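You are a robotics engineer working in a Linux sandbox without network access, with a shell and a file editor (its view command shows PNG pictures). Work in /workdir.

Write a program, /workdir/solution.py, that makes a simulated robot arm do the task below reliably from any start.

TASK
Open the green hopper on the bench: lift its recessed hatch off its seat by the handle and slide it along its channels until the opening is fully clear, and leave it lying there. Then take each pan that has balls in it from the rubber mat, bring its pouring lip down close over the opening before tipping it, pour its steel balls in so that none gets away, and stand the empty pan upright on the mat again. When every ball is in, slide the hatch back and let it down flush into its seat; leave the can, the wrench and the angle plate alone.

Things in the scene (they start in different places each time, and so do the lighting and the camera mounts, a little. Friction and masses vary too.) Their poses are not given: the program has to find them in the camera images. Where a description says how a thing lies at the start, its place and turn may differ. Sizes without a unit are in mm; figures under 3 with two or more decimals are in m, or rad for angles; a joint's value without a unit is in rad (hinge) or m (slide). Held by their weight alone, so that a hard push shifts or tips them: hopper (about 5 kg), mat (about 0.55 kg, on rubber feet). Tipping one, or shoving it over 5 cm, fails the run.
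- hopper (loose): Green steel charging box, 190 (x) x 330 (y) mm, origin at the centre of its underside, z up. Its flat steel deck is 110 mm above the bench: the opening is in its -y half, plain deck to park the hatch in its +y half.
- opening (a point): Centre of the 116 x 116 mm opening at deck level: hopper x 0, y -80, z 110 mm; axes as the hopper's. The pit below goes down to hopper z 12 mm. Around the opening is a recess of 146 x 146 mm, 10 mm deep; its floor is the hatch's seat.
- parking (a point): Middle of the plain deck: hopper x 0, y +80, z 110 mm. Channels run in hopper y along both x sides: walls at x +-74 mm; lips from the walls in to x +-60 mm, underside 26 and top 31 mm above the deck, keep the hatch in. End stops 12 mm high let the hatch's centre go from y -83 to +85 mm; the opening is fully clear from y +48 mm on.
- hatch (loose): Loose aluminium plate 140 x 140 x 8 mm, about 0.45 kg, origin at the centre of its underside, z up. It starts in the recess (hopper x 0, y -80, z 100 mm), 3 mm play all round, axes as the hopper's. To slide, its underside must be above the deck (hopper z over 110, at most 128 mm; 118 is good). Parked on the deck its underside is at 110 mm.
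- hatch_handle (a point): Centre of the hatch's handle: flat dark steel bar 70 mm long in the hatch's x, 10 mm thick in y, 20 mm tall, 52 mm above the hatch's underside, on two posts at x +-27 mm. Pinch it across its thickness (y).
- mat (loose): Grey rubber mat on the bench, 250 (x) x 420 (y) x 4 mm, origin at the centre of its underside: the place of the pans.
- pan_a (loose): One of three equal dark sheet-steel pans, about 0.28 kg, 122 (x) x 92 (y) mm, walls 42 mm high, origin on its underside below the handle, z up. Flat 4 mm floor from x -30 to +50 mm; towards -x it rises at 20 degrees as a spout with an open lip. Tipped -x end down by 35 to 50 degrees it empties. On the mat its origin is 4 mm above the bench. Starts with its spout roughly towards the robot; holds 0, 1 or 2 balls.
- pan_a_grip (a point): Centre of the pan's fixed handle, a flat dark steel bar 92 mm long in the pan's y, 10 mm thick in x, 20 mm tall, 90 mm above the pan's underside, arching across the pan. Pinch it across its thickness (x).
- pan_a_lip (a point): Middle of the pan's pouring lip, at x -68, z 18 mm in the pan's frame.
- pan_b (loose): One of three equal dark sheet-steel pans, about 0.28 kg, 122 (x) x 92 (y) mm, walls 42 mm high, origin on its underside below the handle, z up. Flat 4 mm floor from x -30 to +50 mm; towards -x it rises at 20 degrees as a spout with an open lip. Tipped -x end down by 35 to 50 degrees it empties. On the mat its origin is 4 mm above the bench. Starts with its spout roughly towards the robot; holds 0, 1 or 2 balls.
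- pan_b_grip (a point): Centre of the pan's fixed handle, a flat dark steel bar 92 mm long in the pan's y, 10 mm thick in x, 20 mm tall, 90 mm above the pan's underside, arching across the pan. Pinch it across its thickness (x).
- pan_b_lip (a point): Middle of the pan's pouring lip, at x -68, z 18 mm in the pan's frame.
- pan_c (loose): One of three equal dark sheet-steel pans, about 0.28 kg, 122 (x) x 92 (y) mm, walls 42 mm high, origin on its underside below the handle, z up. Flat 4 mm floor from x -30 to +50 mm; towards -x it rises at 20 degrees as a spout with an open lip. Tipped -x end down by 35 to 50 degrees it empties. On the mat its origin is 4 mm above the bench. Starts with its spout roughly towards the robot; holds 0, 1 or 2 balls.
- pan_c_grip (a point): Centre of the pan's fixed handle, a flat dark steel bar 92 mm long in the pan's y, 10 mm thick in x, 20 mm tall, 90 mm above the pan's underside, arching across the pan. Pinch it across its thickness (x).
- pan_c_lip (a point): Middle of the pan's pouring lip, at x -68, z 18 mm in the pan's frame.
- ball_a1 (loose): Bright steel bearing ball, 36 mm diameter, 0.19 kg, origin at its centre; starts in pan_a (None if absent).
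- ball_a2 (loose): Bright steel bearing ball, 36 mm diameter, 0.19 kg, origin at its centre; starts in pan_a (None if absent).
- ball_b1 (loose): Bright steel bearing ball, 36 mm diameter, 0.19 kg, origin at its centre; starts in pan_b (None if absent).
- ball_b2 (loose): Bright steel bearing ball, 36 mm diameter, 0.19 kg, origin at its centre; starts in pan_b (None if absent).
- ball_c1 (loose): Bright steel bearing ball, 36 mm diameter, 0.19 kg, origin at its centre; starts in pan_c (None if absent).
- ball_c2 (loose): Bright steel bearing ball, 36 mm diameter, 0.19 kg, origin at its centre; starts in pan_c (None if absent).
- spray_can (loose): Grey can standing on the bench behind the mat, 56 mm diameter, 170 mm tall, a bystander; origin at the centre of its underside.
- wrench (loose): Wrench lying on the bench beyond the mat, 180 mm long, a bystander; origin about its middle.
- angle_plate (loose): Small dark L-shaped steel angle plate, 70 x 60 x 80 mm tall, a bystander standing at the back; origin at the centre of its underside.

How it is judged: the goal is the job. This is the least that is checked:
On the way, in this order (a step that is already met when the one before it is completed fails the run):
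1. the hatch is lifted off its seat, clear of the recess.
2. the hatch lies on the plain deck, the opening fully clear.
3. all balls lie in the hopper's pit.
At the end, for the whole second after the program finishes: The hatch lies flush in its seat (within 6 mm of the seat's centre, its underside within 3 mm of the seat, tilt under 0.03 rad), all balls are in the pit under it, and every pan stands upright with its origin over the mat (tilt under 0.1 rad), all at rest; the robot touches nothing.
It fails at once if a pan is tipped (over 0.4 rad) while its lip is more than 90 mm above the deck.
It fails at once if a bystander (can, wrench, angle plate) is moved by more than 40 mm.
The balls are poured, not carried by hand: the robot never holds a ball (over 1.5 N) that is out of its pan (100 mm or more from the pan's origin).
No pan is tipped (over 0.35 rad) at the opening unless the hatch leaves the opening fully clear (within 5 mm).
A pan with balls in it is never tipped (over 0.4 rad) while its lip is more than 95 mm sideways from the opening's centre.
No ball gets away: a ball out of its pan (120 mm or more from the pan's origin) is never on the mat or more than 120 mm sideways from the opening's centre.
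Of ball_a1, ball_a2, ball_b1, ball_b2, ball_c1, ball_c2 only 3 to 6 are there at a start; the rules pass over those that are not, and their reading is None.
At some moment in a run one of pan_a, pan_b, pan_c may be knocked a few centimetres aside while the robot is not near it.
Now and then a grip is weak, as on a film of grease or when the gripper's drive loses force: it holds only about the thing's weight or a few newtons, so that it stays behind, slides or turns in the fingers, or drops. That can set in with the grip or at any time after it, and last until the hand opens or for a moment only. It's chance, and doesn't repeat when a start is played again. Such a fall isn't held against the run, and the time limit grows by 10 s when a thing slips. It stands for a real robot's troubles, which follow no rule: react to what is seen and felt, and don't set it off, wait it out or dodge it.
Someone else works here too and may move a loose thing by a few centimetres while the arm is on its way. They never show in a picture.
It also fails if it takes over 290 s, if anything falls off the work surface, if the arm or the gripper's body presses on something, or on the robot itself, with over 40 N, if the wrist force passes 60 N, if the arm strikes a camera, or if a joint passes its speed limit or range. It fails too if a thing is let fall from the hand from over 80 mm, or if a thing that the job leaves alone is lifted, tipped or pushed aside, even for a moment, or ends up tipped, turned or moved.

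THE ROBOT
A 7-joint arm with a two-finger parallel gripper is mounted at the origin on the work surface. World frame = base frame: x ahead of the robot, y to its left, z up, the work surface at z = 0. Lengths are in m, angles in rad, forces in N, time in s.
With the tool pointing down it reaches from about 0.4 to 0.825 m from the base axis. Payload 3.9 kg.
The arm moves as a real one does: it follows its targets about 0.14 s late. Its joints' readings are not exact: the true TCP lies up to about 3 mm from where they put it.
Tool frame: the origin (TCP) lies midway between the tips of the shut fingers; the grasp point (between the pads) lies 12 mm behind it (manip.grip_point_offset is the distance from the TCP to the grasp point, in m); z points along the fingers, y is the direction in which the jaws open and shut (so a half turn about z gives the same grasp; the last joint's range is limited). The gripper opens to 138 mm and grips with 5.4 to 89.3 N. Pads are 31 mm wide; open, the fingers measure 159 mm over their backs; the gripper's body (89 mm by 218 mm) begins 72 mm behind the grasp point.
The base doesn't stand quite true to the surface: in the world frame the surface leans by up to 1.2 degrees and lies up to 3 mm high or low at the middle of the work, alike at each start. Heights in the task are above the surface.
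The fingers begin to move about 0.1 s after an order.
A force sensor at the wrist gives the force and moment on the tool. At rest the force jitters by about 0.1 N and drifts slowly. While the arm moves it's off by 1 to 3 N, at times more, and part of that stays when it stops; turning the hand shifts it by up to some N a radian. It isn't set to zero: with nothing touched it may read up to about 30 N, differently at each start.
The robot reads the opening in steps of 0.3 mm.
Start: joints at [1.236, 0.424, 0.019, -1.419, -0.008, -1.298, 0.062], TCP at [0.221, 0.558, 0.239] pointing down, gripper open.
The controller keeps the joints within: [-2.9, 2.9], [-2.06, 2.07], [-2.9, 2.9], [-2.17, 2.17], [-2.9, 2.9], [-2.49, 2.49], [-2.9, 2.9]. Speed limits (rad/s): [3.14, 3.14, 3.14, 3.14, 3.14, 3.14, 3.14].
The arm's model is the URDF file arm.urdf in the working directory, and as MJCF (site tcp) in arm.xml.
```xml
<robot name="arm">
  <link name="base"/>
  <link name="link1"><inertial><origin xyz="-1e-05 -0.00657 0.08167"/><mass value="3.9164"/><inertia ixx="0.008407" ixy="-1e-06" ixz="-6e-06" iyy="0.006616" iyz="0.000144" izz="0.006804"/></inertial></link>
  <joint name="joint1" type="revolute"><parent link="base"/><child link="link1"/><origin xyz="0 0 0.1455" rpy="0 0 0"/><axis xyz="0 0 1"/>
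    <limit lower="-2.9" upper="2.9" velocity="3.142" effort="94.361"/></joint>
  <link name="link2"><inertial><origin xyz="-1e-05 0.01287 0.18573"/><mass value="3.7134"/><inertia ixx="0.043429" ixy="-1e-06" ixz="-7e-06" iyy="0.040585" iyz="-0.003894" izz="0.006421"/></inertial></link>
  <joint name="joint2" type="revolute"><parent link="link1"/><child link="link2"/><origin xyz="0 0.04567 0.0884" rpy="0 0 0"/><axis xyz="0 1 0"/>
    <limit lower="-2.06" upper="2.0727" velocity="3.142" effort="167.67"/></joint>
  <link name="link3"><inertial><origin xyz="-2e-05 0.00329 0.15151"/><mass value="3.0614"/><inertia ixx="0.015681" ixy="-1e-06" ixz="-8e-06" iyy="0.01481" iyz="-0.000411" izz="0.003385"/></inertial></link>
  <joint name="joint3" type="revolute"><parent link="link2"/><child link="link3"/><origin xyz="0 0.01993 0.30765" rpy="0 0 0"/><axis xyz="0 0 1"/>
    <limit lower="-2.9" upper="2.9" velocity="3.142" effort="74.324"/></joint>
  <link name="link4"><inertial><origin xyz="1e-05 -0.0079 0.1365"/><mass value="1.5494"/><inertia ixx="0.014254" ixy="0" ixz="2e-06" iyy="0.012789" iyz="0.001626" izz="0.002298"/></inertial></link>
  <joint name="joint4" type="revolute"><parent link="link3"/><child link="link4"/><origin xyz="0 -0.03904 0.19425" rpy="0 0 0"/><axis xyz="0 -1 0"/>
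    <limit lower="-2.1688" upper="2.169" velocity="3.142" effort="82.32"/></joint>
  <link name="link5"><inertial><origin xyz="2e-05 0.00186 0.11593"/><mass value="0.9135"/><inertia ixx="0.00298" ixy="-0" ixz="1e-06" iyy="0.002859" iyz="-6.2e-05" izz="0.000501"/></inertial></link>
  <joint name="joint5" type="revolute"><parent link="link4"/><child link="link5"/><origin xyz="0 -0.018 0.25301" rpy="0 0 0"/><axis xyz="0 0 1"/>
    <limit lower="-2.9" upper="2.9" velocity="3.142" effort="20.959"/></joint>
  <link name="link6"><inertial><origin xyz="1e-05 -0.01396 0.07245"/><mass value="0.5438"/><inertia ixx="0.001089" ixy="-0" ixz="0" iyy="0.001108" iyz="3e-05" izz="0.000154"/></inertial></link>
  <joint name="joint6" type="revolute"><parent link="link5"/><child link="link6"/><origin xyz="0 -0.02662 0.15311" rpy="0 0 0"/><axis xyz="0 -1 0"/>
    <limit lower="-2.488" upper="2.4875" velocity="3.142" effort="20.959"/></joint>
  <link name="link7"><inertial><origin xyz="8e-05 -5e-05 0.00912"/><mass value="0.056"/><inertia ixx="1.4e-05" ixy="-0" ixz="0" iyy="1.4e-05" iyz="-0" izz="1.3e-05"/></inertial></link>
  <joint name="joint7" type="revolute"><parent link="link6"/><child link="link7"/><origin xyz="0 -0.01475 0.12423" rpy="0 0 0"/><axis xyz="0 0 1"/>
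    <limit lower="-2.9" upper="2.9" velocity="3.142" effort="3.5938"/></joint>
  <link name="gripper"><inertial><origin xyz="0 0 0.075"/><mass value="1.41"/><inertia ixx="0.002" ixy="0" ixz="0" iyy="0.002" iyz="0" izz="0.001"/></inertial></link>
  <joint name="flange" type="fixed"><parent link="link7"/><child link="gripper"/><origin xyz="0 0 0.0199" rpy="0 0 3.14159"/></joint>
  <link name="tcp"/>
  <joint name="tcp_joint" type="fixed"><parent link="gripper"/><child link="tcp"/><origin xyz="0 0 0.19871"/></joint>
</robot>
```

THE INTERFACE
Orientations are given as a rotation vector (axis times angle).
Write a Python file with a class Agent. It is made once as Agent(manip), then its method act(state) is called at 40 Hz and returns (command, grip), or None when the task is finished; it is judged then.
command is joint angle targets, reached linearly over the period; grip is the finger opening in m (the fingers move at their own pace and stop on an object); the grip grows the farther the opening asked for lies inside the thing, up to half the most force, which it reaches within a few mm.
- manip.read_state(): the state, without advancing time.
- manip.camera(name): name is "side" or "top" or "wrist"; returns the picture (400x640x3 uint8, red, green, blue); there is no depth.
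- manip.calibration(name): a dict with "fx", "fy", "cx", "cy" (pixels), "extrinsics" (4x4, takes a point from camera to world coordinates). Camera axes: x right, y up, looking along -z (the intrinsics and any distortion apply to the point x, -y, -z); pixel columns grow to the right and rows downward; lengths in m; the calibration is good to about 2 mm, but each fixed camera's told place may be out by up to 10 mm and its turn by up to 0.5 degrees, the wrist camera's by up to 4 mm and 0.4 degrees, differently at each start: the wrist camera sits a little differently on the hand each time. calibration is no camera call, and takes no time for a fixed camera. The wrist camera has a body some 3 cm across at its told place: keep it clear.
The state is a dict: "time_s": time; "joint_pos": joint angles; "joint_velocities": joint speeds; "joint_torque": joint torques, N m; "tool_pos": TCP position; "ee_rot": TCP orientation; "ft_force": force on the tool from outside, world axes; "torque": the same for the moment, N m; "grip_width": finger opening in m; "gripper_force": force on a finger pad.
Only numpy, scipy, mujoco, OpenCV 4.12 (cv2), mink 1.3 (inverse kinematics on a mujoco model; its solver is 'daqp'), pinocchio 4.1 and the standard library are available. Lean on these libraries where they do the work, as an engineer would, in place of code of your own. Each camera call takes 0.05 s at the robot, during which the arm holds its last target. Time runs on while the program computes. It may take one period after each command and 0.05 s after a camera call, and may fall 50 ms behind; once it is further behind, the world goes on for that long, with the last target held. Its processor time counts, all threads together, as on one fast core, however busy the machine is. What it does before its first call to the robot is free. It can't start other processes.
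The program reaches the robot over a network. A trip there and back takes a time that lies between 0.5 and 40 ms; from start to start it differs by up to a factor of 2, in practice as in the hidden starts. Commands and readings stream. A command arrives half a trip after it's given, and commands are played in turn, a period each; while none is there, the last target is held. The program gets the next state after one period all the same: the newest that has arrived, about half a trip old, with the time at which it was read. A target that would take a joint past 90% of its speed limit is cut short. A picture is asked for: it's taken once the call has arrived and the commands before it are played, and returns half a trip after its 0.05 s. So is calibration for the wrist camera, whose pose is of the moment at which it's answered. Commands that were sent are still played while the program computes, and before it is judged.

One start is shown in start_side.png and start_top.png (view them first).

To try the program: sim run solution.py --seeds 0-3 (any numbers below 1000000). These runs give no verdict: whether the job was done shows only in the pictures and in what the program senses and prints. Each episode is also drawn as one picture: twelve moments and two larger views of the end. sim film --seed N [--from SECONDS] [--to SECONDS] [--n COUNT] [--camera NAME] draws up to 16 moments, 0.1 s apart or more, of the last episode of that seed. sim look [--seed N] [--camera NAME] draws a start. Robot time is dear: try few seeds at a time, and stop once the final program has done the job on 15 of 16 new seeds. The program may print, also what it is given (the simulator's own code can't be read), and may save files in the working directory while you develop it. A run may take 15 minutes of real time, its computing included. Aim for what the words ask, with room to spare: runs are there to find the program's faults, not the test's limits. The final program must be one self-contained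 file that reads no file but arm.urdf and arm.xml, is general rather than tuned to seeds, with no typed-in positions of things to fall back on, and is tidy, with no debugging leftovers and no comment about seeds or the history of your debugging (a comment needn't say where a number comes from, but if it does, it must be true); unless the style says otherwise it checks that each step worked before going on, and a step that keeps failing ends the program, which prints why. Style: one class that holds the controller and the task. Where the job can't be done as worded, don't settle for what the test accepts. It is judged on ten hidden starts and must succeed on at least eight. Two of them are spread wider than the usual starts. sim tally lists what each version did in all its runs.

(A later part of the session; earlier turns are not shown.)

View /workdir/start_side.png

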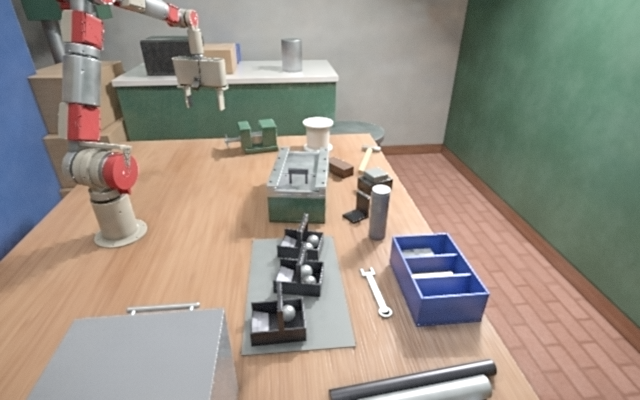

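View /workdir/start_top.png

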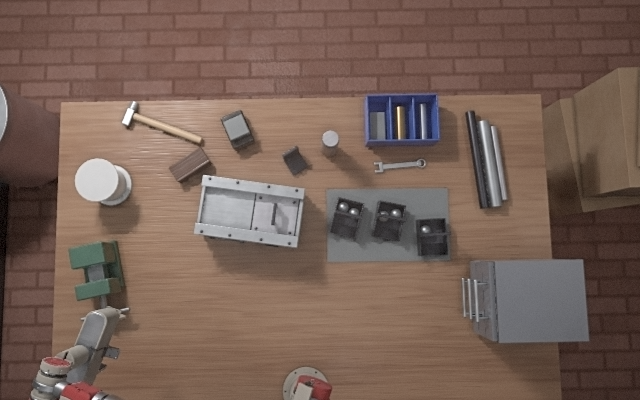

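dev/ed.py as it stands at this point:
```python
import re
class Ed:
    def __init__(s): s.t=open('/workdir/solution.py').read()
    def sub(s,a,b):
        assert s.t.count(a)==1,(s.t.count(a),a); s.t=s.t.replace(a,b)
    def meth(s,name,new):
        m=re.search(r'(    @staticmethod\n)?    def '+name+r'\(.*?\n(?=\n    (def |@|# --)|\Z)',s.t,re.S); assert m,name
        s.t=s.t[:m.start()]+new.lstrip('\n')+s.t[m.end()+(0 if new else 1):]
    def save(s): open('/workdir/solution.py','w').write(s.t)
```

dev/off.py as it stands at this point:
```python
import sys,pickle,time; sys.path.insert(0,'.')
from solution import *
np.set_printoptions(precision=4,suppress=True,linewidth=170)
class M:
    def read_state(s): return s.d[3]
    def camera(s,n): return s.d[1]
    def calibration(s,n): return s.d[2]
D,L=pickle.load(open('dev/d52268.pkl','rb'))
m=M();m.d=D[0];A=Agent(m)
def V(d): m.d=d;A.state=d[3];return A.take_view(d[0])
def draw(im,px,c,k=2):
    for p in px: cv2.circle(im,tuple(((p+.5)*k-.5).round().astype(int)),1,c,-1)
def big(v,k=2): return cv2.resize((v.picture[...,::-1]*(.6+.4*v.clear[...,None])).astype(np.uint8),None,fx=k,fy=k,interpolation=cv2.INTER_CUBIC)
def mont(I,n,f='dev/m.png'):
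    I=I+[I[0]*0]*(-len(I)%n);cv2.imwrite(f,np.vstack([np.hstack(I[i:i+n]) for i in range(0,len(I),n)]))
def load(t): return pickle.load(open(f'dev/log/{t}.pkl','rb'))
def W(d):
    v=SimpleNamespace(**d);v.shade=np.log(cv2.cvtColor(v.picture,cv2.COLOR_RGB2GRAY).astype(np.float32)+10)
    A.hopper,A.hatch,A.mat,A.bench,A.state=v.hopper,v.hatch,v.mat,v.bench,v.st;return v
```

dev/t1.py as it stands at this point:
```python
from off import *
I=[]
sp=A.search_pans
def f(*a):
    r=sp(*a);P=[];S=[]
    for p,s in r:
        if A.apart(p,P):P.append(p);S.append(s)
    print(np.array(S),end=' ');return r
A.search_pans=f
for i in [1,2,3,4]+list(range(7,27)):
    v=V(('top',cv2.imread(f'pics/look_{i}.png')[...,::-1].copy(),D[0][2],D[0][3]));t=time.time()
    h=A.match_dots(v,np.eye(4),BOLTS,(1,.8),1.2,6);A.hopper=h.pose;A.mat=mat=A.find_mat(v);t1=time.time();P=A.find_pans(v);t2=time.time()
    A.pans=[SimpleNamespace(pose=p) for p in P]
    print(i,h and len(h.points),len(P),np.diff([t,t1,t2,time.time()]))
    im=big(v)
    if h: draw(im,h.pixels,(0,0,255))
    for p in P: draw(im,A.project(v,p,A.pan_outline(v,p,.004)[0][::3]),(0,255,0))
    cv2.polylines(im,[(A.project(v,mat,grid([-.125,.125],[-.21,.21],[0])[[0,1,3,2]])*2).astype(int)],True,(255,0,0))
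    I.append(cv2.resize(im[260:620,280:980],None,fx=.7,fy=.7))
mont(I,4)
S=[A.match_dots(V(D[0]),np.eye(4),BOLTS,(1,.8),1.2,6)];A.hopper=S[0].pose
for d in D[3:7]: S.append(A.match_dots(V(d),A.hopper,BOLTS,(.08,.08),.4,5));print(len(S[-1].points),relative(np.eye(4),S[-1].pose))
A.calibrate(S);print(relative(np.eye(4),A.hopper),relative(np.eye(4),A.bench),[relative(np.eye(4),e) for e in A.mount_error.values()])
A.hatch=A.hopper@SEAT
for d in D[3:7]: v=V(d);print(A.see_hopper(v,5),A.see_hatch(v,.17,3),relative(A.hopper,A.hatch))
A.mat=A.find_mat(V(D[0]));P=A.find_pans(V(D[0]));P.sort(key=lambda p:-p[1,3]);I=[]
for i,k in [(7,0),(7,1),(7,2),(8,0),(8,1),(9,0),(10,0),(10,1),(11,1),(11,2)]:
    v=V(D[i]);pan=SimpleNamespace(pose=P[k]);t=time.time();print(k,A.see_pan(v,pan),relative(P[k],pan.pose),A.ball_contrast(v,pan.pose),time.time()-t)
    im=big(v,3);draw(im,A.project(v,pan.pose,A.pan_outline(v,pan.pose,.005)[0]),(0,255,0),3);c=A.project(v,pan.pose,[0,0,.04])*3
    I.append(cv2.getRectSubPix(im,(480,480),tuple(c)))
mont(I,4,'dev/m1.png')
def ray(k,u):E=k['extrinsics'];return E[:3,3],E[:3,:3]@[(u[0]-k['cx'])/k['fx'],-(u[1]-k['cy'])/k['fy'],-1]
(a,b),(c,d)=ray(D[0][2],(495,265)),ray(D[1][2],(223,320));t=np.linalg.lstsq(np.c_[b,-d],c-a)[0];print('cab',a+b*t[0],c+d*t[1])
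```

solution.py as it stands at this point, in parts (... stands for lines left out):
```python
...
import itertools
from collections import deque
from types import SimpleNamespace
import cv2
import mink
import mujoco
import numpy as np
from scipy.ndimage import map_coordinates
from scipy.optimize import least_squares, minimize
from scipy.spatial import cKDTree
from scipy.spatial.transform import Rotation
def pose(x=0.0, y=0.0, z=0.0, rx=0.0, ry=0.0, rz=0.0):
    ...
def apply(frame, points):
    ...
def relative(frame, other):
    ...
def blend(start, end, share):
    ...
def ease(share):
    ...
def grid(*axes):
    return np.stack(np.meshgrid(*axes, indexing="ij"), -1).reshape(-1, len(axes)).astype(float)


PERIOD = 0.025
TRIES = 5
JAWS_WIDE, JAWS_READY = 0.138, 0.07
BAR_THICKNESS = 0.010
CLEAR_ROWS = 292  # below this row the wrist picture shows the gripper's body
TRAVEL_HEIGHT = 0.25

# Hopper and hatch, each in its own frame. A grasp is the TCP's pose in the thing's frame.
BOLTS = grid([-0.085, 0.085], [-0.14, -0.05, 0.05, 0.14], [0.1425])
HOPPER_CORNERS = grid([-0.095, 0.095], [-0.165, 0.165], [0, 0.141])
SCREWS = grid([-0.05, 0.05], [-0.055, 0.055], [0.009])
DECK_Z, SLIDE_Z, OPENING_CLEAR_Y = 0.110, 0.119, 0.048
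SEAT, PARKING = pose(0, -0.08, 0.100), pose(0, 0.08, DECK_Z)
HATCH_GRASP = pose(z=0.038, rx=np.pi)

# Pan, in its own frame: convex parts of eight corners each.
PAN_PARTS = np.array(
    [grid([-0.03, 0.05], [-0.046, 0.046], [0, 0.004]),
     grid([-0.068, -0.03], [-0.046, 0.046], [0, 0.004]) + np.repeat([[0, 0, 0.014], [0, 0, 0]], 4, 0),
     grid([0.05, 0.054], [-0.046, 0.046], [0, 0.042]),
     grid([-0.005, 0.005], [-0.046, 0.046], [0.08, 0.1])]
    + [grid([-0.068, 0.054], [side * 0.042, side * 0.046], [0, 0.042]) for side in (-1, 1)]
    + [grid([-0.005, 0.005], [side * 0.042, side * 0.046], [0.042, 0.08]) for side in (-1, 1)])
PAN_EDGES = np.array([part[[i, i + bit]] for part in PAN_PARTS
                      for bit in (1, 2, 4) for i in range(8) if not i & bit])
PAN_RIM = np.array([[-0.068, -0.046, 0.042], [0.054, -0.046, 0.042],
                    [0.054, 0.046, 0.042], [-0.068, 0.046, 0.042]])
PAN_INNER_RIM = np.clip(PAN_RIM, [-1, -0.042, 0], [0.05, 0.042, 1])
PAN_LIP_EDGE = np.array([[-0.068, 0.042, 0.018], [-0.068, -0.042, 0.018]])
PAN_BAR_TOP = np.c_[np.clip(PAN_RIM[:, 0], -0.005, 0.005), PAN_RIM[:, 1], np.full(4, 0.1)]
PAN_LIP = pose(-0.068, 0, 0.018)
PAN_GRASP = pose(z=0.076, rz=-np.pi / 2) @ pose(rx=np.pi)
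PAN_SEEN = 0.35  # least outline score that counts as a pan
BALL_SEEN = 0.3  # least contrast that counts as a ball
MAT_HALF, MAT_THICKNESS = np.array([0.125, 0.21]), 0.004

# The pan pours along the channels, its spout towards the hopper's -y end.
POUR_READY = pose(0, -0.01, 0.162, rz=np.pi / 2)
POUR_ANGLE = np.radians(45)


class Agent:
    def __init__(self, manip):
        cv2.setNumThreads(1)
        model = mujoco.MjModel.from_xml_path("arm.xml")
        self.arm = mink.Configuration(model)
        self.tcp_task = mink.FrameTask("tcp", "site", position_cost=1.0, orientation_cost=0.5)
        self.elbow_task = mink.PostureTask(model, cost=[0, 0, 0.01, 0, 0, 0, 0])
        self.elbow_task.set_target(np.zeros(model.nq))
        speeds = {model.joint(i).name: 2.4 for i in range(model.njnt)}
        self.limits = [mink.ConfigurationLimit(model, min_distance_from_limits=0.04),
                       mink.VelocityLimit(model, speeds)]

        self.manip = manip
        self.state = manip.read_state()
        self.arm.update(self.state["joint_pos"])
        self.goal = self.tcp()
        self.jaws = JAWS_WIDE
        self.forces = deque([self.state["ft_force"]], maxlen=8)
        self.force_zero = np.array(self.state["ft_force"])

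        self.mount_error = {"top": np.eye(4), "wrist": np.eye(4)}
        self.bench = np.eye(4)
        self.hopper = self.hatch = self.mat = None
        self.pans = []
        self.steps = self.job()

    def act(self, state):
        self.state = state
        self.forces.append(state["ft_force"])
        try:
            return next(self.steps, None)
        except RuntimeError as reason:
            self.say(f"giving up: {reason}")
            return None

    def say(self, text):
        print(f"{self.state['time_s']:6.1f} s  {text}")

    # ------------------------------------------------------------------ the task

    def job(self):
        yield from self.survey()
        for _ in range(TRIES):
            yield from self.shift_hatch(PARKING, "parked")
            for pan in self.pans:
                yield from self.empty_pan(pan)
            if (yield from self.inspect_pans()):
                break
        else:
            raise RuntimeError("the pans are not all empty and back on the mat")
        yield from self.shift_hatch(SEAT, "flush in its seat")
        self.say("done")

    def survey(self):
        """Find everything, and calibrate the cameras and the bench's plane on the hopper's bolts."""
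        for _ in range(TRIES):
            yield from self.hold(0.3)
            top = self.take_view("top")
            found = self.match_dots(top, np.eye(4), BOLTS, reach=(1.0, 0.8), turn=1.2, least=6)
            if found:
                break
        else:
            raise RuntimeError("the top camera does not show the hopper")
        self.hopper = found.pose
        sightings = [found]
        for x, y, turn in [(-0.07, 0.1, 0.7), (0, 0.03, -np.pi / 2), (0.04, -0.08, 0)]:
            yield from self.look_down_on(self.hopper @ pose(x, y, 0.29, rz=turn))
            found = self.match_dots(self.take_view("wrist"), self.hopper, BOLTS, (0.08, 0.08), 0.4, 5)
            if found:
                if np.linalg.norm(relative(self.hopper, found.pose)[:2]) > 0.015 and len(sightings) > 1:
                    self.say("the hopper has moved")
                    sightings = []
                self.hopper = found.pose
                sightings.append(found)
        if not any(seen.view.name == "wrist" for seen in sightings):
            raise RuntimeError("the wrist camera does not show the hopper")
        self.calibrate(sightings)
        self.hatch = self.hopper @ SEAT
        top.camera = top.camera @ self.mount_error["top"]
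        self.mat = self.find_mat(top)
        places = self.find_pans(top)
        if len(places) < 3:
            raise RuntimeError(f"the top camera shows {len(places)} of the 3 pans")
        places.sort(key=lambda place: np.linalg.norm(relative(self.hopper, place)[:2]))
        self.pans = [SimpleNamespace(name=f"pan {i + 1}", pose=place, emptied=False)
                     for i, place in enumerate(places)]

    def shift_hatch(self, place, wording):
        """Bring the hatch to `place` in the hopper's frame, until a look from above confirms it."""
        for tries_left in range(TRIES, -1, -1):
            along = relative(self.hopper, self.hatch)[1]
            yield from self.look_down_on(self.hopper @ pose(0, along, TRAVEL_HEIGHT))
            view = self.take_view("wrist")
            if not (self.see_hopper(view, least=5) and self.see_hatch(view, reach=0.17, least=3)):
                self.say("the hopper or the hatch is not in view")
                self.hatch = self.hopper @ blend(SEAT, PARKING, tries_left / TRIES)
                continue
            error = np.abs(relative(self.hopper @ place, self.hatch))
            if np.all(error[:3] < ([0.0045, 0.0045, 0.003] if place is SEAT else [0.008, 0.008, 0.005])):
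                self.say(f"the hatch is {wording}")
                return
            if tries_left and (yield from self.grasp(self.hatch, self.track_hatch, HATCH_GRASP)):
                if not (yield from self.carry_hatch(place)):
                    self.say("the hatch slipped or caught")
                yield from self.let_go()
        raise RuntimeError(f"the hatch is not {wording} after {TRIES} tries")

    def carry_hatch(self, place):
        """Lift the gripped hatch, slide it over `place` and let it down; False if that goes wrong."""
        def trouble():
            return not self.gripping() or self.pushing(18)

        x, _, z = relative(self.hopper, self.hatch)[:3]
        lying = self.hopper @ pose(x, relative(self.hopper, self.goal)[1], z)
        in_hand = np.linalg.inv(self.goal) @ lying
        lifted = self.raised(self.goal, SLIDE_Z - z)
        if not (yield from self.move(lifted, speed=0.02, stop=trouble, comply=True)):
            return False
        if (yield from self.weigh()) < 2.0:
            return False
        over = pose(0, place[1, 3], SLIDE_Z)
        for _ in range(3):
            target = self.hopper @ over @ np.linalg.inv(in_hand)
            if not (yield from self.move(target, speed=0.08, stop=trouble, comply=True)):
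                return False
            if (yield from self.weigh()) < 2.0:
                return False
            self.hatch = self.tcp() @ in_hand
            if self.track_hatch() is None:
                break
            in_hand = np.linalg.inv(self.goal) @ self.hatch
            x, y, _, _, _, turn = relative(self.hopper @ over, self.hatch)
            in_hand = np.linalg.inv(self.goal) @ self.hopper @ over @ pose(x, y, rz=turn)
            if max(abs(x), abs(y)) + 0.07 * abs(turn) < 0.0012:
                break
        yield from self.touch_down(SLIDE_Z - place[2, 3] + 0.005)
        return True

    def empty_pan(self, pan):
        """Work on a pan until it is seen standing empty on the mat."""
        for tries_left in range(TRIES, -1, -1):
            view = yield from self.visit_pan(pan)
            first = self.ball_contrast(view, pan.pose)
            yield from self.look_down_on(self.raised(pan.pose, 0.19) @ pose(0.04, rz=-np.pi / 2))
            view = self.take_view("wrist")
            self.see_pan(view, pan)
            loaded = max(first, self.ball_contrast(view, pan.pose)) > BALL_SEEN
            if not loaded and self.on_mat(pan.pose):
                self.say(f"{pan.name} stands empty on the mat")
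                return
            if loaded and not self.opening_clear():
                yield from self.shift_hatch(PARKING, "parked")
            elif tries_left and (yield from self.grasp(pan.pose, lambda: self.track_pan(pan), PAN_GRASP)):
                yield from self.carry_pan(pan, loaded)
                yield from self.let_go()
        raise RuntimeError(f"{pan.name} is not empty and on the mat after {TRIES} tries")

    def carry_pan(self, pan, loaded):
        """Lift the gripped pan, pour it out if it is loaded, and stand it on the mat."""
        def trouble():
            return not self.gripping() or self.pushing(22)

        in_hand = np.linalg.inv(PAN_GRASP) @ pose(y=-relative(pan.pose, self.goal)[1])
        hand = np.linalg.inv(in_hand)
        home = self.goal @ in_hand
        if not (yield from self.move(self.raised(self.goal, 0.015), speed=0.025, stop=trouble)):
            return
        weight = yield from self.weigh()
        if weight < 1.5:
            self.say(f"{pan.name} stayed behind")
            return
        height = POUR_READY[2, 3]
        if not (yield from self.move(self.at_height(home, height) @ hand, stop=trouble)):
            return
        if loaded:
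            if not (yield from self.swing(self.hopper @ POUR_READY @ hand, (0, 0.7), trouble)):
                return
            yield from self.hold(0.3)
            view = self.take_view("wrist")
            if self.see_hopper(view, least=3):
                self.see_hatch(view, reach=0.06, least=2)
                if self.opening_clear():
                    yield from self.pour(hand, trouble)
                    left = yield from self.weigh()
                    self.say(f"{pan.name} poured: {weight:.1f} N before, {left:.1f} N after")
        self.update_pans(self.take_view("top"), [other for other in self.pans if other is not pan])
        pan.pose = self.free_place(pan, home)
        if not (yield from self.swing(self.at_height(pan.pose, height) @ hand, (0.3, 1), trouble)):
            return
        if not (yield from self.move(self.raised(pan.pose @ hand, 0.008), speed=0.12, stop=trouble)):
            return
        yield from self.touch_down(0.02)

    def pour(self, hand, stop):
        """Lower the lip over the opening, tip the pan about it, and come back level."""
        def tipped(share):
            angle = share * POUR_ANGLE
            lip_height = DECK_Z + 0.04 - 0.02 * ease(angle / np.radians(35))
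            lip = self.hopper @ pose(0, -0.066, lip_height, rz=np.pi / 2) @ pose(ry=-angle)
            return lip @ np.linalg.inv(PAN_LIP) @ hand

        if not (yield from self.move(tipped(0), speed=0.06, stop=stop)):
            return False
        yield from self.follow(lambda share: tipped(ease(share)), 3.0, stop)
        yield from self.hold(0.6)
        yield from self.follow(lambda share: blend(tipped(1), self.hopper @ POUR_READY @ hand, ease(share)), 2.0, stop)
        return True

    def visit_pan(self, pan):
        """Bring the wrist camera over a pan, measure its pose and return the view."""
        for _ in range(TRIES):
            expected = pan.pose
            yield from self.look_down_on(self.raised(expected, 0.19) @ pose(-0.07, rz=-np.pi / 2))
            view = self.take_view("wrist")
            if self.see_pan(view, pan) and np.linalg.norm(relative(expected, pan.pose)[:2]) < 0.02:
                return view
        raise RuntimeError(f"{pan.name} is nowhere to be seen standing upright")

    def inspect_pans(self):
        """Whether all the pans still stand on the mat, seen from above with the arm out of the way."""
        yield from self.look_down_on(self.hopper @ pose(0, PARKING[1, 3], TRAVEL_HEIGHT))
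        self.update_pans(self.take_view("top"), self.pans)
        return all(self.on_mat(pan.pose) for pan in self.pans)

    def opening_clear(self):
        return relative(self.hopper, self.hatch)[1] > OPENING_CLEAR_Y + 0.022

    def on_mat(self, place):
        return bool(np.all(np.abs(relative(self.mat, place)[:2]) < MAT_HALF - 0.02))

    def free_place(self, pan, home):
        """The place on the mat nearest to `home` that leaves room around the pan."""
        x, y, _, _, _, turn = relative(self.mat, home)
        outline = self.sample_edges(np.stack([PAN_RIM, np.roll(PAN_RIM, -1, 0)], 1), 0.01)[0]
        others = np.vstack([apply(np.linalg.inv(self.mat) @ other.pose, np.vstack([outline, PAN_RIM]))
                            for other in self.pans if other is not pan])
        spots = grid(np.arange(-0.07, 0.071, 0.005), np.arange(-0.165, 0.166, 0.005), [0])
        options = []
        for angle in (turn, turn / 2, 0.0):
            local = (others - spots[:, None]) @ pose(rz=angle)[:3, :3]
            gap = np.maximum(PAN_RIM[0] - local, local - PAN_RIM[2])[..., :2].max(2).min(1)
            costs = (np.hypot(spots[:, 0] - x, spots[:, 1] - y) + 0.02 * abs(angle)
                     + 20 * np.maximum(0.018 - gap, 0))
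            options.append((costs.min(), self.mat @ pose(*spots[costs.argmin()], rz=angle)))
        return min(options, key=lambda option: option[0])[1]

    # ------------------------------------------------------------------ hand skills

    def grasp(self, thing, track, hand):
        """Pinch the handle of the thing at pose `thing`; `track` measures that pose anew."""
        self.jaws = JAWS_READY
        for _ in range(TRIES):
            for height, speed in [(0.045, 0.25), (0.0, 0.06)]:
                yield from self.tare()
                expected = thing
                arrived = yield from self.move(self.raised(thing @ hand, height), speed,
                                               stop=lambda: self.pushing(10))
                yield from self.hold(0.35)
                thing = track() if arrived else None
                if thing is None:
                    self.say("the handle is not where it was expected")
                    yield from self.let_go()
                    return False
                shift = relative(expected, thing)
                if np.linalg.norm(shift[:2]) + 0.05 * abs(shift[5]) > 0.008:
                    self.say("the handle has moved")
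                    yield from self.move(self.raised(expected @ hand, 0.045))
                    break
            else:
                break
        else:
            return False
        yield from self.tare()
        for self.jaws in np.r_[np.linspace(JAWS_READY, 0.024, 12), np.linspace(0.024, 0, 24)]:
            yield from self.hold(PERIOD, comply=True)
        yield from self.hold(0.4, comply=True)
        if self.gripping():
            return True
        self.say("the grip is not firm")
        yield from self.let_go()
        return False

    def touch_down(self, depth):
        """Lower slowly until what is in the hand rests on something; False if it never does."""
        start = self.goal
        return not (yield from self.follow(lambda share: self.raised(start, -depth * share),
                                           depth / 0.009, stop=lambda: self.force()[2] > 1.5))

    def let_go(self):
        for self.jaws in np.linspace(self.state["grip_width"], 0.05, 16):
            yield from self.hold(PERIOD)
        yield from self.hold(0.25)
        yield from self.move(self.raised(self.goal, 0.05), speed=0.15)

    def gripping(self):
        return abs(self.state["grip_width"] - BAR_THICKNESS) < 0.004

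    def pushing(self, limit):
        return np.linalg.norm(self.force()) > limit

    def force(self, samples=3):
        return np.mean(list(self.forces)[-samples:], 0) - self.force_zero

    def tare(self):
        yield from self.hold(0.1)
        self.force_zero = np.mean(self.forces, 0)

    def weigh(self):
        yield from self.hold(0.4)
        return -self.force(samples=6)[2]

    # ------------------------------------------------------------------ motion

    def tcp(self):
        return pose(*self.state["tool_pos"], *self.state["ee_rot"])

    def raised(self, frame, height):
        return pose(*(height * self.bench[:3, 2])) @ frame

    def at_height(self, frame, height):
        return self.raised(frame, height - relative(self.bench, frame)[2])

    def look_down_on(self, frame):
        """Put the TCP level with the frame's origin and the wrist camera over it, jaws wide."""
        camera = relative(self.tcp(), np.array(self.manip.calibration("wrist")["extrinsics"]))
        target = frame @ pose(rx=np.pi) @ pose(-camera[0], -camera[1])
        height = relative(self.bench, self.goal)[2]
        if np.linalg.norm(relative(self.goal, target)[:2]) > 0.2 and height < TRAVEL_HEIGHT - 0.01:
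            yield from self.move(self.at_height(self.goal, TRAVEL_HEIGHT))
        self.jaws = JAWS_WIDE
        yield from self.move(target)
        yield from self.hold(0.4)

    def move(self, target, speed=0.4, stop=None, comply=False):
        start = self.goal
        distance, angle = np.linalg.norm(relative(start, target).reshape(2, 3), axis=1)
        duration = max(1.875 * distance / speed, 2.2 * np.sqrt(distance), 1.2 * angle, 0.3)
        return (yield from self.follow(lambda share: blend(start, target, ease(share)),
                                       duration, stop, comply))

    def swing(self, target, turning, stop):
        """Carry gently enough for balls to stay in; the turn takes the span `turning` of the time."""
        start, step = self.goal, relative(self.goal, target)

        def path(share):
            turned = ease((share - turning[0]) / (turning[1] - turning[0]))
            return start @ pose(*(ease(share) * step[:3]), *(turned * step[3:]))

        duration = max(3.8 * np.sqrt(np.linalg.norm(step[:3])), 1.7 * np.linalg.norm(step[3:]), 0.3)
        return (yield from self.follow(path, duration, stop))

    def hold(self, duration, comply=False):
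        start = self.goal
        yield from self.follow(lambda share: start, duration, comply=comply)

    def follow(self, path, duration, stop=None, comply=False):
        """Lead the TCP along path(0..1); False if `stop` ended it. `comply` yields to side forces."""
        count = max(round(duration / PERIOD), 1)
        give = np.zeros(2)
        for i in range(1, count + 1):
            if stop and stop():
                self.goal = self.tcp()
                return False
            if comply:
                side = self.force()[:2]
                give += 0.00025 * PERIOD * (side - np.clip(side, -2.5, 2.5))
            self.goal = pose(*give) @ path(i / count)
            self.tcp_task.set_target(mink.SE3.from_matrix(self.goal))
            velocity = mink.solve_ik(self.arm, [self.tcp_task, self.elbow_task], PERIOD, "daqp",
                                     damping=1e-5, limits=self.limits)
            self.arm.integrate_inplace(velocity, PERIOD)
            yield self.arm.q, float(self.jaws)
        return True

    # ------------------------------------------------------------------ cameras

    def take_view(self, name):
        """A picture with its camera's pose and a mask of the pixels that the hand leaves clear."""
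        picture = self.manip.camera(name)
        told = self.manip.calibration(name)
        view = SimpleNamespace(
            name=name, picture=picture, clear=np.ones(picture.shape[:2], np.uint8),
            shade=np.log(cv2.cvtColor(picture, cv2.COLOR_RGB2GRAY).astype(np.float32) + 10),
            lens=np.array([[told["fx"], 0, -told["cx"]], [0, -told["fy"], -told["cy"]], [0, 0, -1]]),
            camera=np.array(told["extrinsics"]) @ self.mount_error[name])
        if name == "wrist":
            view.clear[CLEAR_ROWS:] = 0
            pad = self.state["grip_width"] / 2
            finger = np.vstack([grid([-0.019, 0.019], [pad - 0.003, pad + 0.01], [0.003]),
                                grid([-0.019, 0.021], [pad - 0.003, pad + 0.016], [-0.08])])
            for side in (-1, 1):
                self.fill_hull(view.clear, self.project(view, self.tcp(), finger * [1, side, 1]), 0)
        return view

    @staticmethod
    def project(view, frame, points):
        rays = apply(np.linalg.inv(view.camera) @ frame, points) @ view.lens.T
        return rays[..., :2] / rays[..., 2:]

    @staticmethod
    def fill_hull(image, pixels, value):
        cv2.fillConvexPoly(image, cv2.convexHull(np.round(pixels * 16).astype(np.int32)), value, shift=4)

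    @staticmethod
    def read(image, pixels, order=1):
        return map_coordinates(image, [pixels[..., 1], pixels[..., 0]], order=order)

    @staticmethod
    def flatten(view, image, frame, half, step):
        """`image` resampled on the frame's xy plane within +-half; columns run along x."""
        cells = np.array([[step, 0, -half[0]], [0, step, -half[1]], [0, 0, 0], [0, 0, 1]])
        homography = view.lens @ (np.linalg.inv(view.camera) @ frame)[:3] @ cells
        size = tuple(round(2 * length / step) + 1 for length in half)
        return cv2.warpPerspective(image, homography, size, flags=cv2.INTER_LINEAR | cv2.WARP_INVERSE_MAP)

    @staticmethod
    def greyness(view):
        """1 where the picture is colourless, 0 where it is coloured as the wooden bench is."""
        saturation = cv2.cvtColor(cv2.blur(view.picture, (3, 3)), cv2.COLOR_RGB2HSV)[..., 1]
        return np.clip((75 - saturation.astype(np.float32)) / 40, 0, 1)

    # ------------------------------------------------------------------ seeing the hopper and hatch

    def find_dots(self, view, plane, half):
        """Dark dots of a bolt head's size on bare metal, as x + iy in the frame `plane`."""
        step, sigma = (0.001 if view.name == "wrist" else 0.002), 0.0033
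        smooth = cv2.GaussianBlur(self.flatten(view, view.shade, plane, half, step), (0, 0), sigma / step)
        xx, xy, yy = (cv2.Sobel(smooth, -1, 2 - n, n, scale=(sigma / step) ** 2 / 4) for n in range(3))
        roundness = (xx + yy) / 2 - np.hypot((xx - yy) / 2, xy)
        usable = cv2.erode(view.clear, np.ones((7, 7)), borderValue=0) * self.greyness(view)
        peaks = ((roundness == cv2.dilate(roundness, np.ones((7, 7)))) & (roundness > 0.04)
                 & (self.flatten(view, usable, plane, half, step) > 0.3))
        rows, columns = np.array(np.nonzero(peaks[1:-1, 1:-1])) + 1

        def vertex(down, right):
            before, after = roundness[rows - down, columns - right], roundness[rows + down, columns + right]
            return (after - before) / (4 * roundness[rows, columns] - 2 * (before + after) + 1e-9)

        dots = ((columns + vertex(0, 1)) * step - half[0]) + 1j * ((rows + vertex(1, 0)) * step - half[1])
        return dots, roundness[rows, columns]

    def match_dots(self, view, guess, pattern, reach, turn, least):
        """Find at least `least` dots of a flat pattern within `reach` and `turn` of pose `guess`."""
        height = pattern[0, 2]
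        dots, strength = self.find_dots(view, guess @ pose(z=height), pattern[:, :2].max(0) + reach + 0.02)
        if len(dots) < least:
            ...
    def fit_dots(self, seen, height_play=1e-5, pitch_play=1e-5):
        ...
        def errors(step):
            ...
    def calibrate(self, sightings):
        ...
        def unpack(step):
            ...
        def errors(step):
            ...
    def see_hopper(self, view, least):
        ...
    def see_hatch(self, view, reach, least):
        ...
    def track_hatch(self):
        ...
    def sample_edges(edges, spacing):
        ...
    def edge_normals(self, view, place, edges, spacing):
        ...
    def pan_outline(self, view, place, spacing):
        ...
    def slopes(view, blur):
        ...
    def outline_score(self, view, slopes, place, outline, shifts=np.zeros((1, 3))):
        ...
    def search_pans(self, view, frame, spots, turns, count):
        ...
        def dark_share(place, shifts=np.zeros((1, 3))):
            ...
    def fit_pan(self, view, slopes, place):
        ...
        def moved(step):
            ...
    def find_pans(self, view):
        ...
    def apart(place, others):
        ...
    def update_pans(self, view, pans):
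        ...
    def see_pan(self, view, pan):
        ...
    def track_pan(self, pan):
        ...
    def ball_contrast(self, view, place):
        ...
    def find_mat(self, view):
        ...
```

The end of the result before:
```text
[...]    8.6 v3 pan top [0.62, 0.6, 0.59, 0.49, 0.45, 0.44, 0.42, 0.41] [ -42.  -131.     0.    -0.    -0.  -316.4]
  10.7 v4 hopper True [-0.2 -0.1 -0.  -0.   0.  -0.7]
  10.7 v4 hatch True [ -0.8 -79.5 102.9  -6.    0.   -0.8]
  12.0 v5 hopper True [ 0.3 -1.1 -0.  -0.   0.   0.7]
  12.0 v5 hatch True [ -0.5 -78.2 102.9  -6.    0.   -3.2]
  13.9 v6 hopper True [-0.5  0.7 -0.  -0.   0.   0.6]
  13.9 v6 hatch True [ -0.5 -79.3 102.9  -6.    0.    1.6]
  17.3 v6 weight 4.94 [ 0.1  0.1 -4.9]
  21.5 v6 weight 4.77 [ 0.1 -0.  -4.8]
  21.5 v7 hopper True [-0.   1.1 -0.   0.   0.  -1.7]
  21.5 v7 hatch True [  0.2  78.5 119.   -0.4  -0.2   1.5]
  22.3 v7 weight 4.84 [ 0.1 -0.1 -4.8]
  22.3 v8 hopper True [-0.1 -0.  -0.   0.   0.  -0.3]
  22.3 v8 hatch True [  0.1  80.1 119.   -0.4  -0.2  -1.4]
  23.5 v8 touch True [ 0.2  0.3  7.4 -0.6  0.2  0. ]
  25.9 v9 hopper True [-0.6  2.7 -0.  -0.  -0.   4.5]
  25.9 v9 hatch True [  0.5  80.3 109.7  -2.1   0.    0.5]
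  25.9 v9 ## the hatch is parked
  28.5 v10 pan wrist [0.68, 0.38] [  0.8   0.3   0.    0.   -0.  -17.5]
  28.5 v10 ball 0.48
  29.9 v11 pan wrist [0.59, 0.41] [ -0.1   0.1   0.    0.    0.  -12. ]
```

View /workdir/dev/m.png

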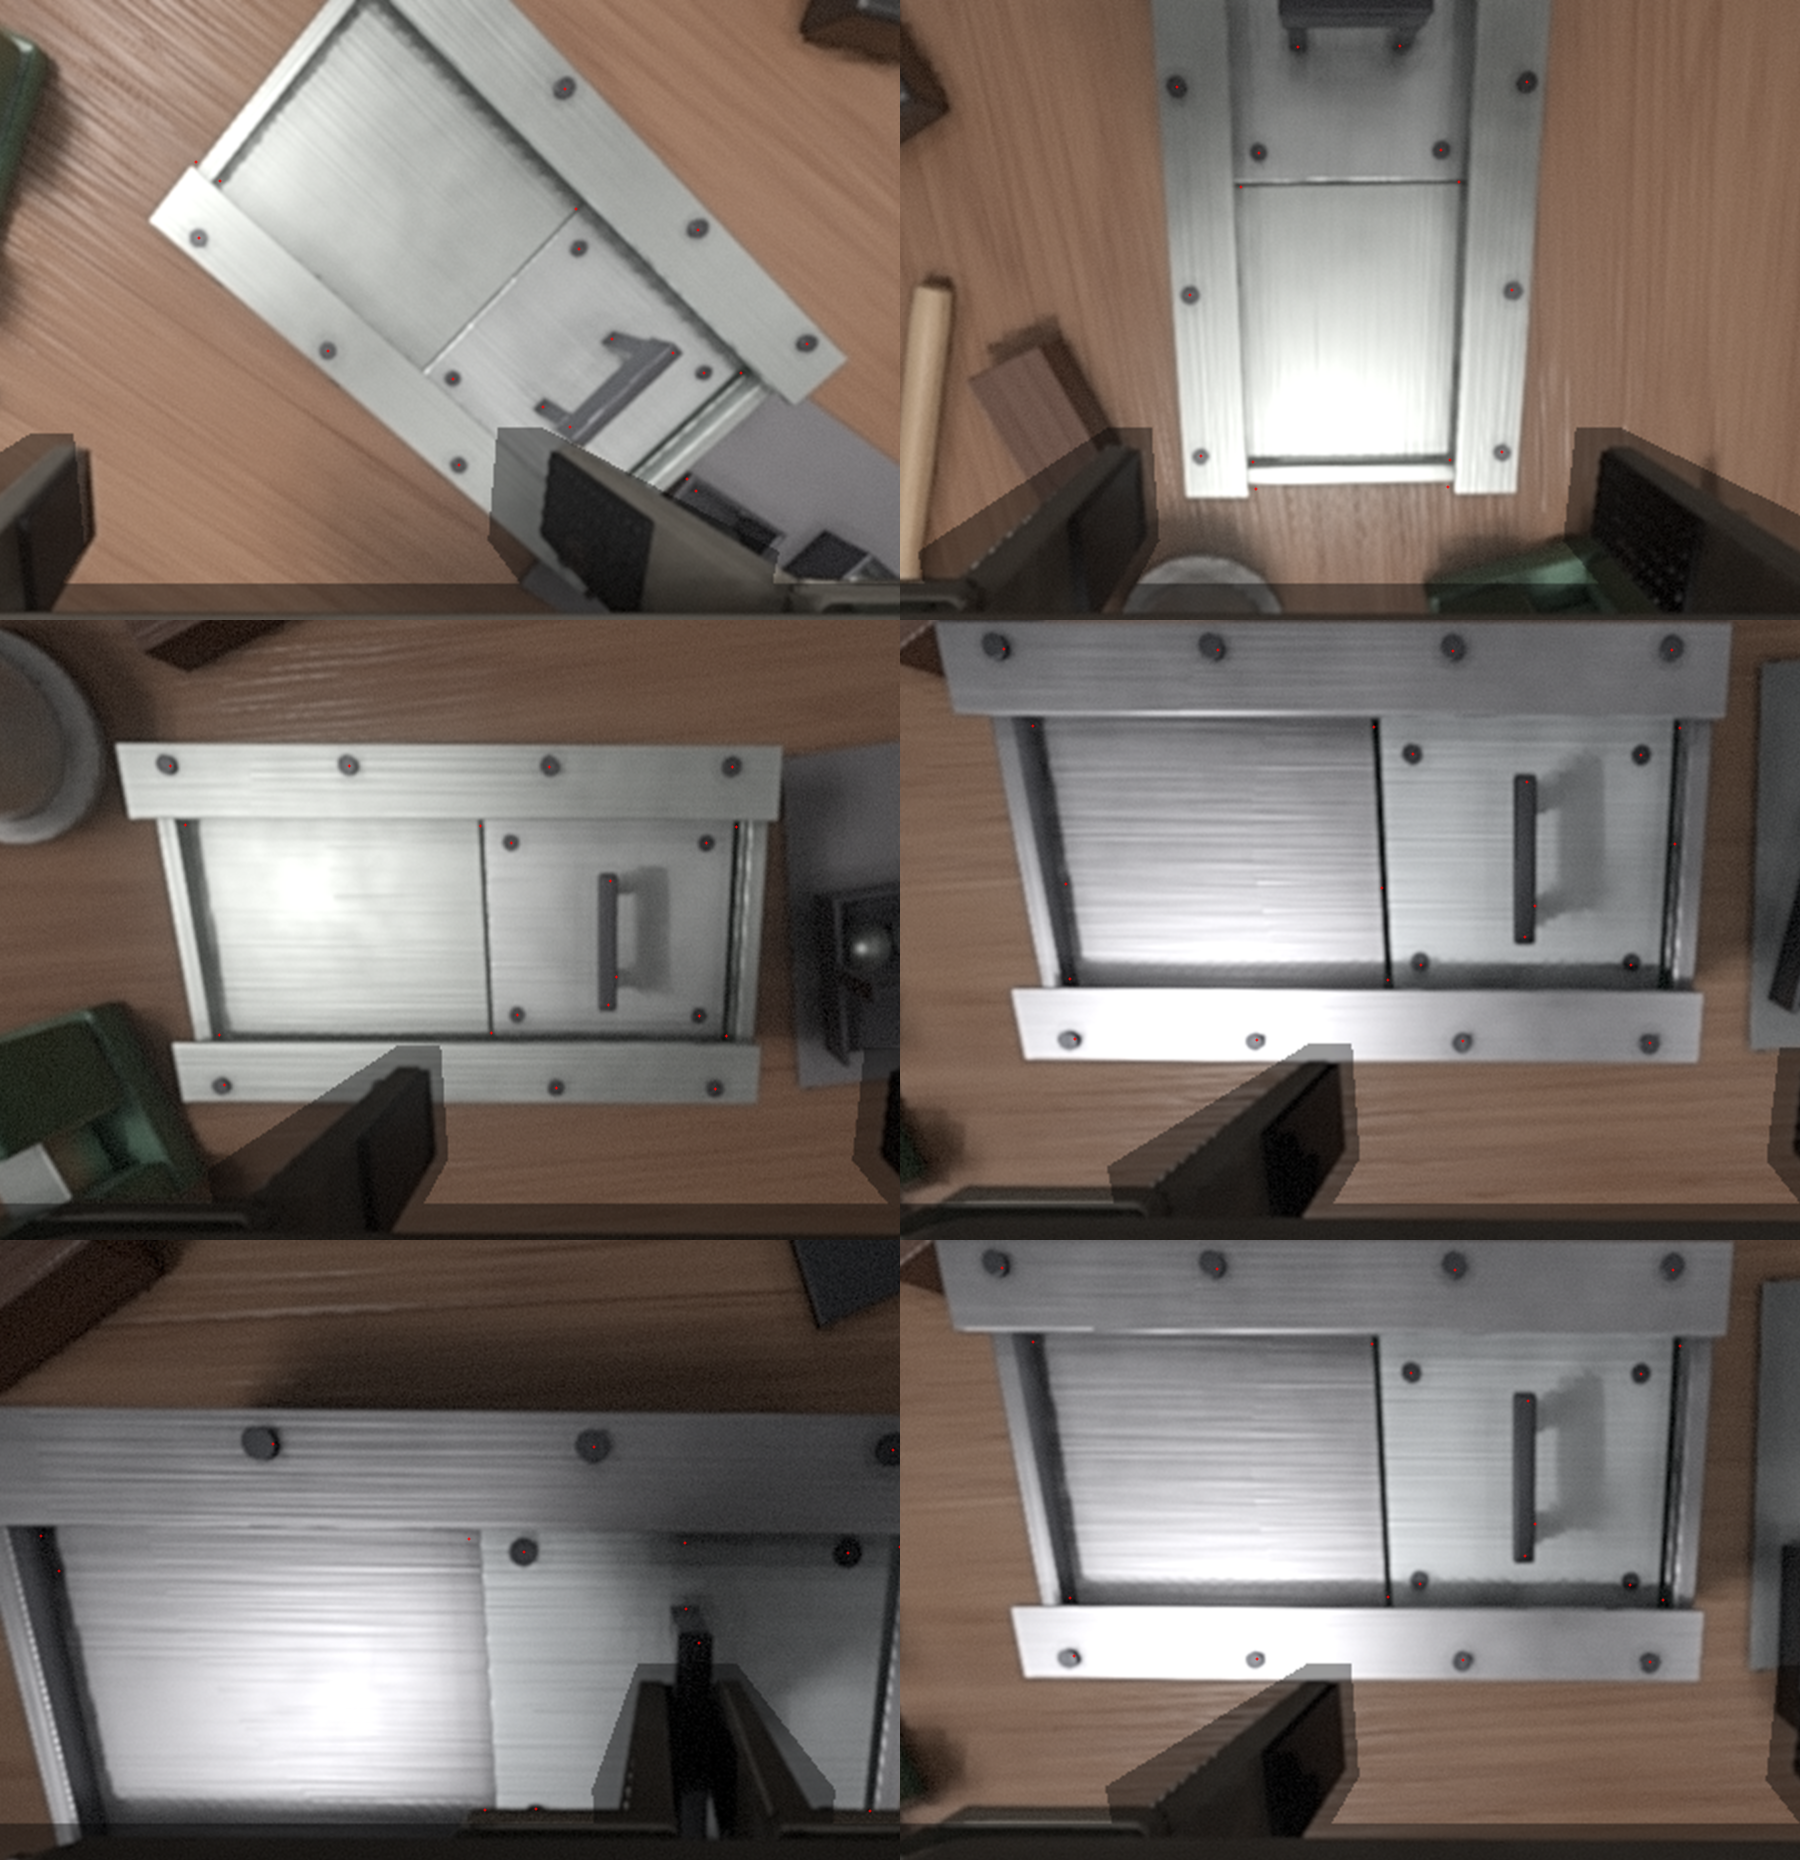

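```bash
cd /workdir; cat > dev/e3.py <<'E'
from ed import Ed
e=Ed()
e.meth('find_dots','''
    def find_dots(self, view, plane, half):
        """Dark discs of a bolt head's size on bare metal, as x + iy in `plane`, and their roundness."""
        step = 0.0007 if view.name == "wrist" else 0.002
        flat = cv2.GaussianBlur(self.flatten(view, view.shade, plane, half, step), (0, 0), 0.7)
        roundness = self.ring_score(flat, DOT_RADIUS / step, 1.0, 20 * step)
        usable = cv2.erode(view.clear, np.ones((7, 7)), borderValue=0) * self.greyness(view)
        peaks = ((roundness == cv2.dilate(roundness, np.ones((9, 9)))) & (roundness > 0.3)
                 & (self.flatten(view, usable, plane, half, step) > 0.3))
        rows, columns = np.array(np.nonzero(peaks[1:-1, 1:-1])) + 1

        def vertex(down, right):
            before, after = roundness[rows - down, columns - right], roundness[rows + down, columns + right]
            return (after - before) / (4 * roundness[rows, columns] - 2 * (before + after) + 1e-9)

        dots = ((columns + vertex(0, 1)) * step - half[0]) + 1j * ((rows + vertex(1, 0)) * step - half[1])
        return dots, roundness[rows, columns]
''')
e.sub('''    @staticmethod
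    def greyness''','''    @staticmethod
    def ring_score(image, radius, width, faint):
        """For each pixel, from -1 to 1, how evenly the image brightens outward on a ring around it."""
        parts = [cv2.Sobel(image, -1, 1 - n, n, scale=1 / 8) for n in range(2)]
        scale = 1 / (cv2.magnitude(*parts) + faint)
        span = np.arange(-int(radius + 3 * width), int(radius + 3 * width) + 1)
        offsets = np.meshgrid(span, span)
        distance = np.hypot(*offsets) + 1e-9
        ring = np.exp(-((distance - radius) / width) ** 2 / 2)
        return sum(cv2.filter2D(part * scale, -1, ring / ring.sum() * offset / distance,
                                borderType=cv2.BORDER_CONSTANT) for part, offset in zip(parts, offsets))

    @staticmethod
    def greyness''')
e.sub('DECK_Z, SLIDE_Z,','DOT_RADIUS = 0.0048\nDECK_Z, SLIDE_Z,')
e.save()
E
python3 dev/e3.py; cat > dev/t2.py <<'E'
from off import *
import solution
np.set_printoptions(precision=1)
tags='1fd7 48a3 5853 7355 a0f8 fbb8 febe'.split()
for t in tags:
    T,Vs=load(t);S=[A.match_dots(W(Vs[0]),np.eye(4),BOLTS,(1,.8),1.2,6)]
    for d in Vs[1:4]: S.append(A.match_dots(W(d),S[-1].pose,BOLTS,(.08,.08),.4,5))
    A.hopper=S[-1].pose;A.calibrate(S);H=A.hopper;Wm=A.mount_error['wrist']
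    r=np.concatenate([A.project(SimpleNamespace(lens=s.view.lens,camera=s.view.camera@A.mount_error[s.view.name]),H,s.points)-s.pixels for s in S])
    print(t,[len(s.points) for s in S],relative(np.eye(4),A.bench)*1000,relative(np.eye(4),Wm)*1000,'rms %.2f'%r.std(), H[:3,3]*1000)
    tc=lambda d:pose(*d['st']['tool_pos'],*d['st']['ee_rot'])
    X=np.linalg.inv(tc(Vs[3]))@Vs[3]['camera']@Wm
    for i in (4,-1):
        v=W(Vs[i]);v.camera=tc(Vs[i])@X;A.hopper=H;A.hatch=H@SEAT;t0=time.time();print('   ',A.see_hopper(v,5),A.see_hatch(v,.17,3),relative(A.hopper,A.hatch)*1000,round(time.time()-t0,2))
print([len(A.match_dots(V(('top',cv2.imread(f'pics/look_{i}.png')[...,::-1].copy(),D[0][2],D[0][3])),np.eye(4),BOLTS,(1,.8),1.2,3).points) for i in range(7,27)])
print(np.sort(A.find_dots(v,H@pose(z=.14),(.15,.2))[1])*100)
for t in tags:
    T,Vs=load(t);print(t,end=' ')
    for i,d in enumerate(Vs[:36]):
        if 'ball' in d:
            v=W(d);f=cv2.GaussianBlur(A.flatten(v,v.shade,d['fit'][0][0]@pose(.002,0,.022),(.052,.045),.001),(0,0),1.5)
            print(i,[int(100*A.ring_score(-f,r,w,fa)[18:-18,20:-20].max()) for r,w,fa in((12,4,.02),(8,3,.03))],end='; ')
    print()
E
python3 dev/t2.py
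```

```text
1fd7 [8, 6, 5, 7] [  0.1  -0.   -5.8  -5.5 -10.8  -0. ] [ 0.8  1.6 -0.1  1.9 -2.1  0.9] rms 0.10 [498.8 128.1  -1.1]
    True True [  0.1 -81.1 100.6   2.   -0.    1.2] 0.18
    True True [  0.3 -78.9 100.7   4.3   0.    2.5] 0.17
48a3 [8, 6, 5, 7] [ 0.  -0.  -4.  -3.2 -5.9 -0. ] [ 3.2 -1.3 -0.9  6.2 -5.4 -0. ] rms 0.18 [513.  201.9  -1.6]
    True True [  0.4 -81.  101.3  -2.8  -0.    0.5] 0.14
    True True [ -1.6 -80.1 100.7   3.9   0.    3.3] 0.15
5853 [8, 6, 6, 7] [  0.7  -0.1 -19.1  -3.  -35.6  -0. ] [-1.9  0.7 -0.5 -0.8  3.7 -0.7] rms 1.18 [552.3 327.2  -0.4]
    True True [ -1.2 -78.9  99.4  -5.1  -0.    1.6] 0.26
    True True [  0.8 -79.7  99.5  -2.9  -0.    2.3] 0.24
7355 [8, 6, 6, 7] [ 0.  -0.  -3.2 -3.  -6.3 -0. ] [-1.3  0.5 -0.4  0.5 -4.6 -1.7] rms 0.11 [651.8 202.3   0.3]
    True True [  0.7 -79.8 101.2   2.8   0.    0.3] 0.13
    True True [  0.7 -80.3 101.2   1.6   0.    6. ] 0.13
a0f8 [8, 6, 6, 7] [ 0.   0.  -5.5  2.9 -7.3 -0. ] [ 0.8 -0.4 -1.6 -2.6  0.1  7.1] rms 0.51 [566.8 218.5  -0.7]
    True True [ -1.  -79.9 101.1   5.3  -0.   -0.7] 0.2
    True True [ -1.  -79.3 101.2   3.4  -0.    1. ] 0.16
fbb8 [8, 6, 5, 7] [ 0.  -0.  -4.9 -3.  -7.3 -0. ] [ 0.3 -1.6 -1.6  1.7 -5.6  0.6] rms 0.12 [469.3 153.3  -2. ]
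    True True [ -0.2 -80.7 101.   -4.7   0.   -1.9] 0.15
    False False [ -0. -80. 100.  -0.   0.  -0.] 0.08
febe [8, 6, 6, 7] [  0.2   0.  -11.4   3.8 -13.9   0. ] [ 0.3  2.8 -0.6 -1.4 -0.9  5.1] rms 0.55 [569.1 243.3  -2.6]
    True True [  0.5 -80.  100.9   2.2  -0.   -0. ] 0.17
    True True [  0.6 -79.6 101.1   1.2   0.    2.4] 0.15
[8, 8, 8, 8, 8, 8, 8, 8, 8, 8, 8, 8, 8, 8, 8, 8, 8, 8, 8, 8]
[30.4 30.5 30.7 30.7 30.8 31.  31.  31.  31.1 31.4 31.5 31.7 32.4 32.6 32.6 32.8 33.  33.1 33.3 33.3 33.4 33.5 34.  34.2 34.3 34.3 34.4 34.5 34.9 35.1 35.4 36.2 36.3
 37.4 37.9 38.4 38.7 38.9 39.2 39.3 40.3 40.4 41.2 41.4 41.4 42.8 42.8 43.  43.6 43.7 43.7 44.1 45.  45.2 45.5 45.6 45.7 46.  46.2 46.3 46.4 46.8 47.2 47.2 47.5 47.7
 47.8 48.  48.3 48.4 48.7 48.7 48.8 49.  49.2 49.8 49.9 50.  50.1 50.4 50.5 51.3 52.2 52.3 52.4 52.6 52.9 53.  53.  53.9 54.  55.5 55.8 56.2 56.3 56.4 56.7 56.9 57.1
 57.3 58.4 59.3 63.5 64.6 68.7 72.7 74.1 75.4 75.5 78.7 82.6 83.1 84.  84.4 86.6 87.8 88.3]
1fd7 10 [57, 66]; 11 [42, 57]; 16 [36, 29]; 17 [36, 32]; 18 [48, 62]; 19 [65, 70]; 24 [39, 33]; 25 [37, 35]; 26 [37, 32]; 27 [36, 63]; 
48a3 9 [47, 56]; 10 [69, 70]; 15 [40, 38]; 16 [40, 36]; 17 [38, 49]; 18 [62, 69]; 23 [42, 39]; 24 [43, 37]; 25 [36, 48]; 26 [61, 68]; 31 [41, 42]; 32 [41, 35]; 
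5853 9 [41, 44]; 10 [64, 67]; 15 [32, 40]; 16 [34, 27]; 17 [67, 65]; 18 [66, 66]; 23 [30, 33]; 24 [27, 29]; 25 [38, 48]; 26 [62, 66]; 31 [28, 33]; 32 [27, 28]; 
7355 9 [29, 26]; 10 [68, 69]; 15 [31, 28]; 16 [40, 46]; 21 [32, 29]; 
a0f8 10 [42, 60]; 11 [64, 67]; 17 [32, 36]; 18 [31, 33]; 19 [31, 52]; 20 [59, 64]; 25 [29, 33]; 26 [30, 29]; 27 [44, 60]; 28 [68, 67]; 33 [25, 34]; 34 [29, 30]; 
fbb8 10 [53, 55]; 11 [55, 68]; 17 [38, 37]; 18 [34, 41]; 19 [49, 50]; 20 [71, 69]; 26 [39, 41]; 27 [38, 36]; 33 [39, 40]; 34 [39, 35]; 
febe 10 [36, 52]; 11 [66, 67]; 17 [32, 34]; 18 [32, 30]; 19 [34, 52]; 20 [68, 70]; 25 [29, 34]; 26 [33, 29]; 27 [39, 57]; 28 [55, 67]; 33 [31, 35]; 34 [27, 27];
```

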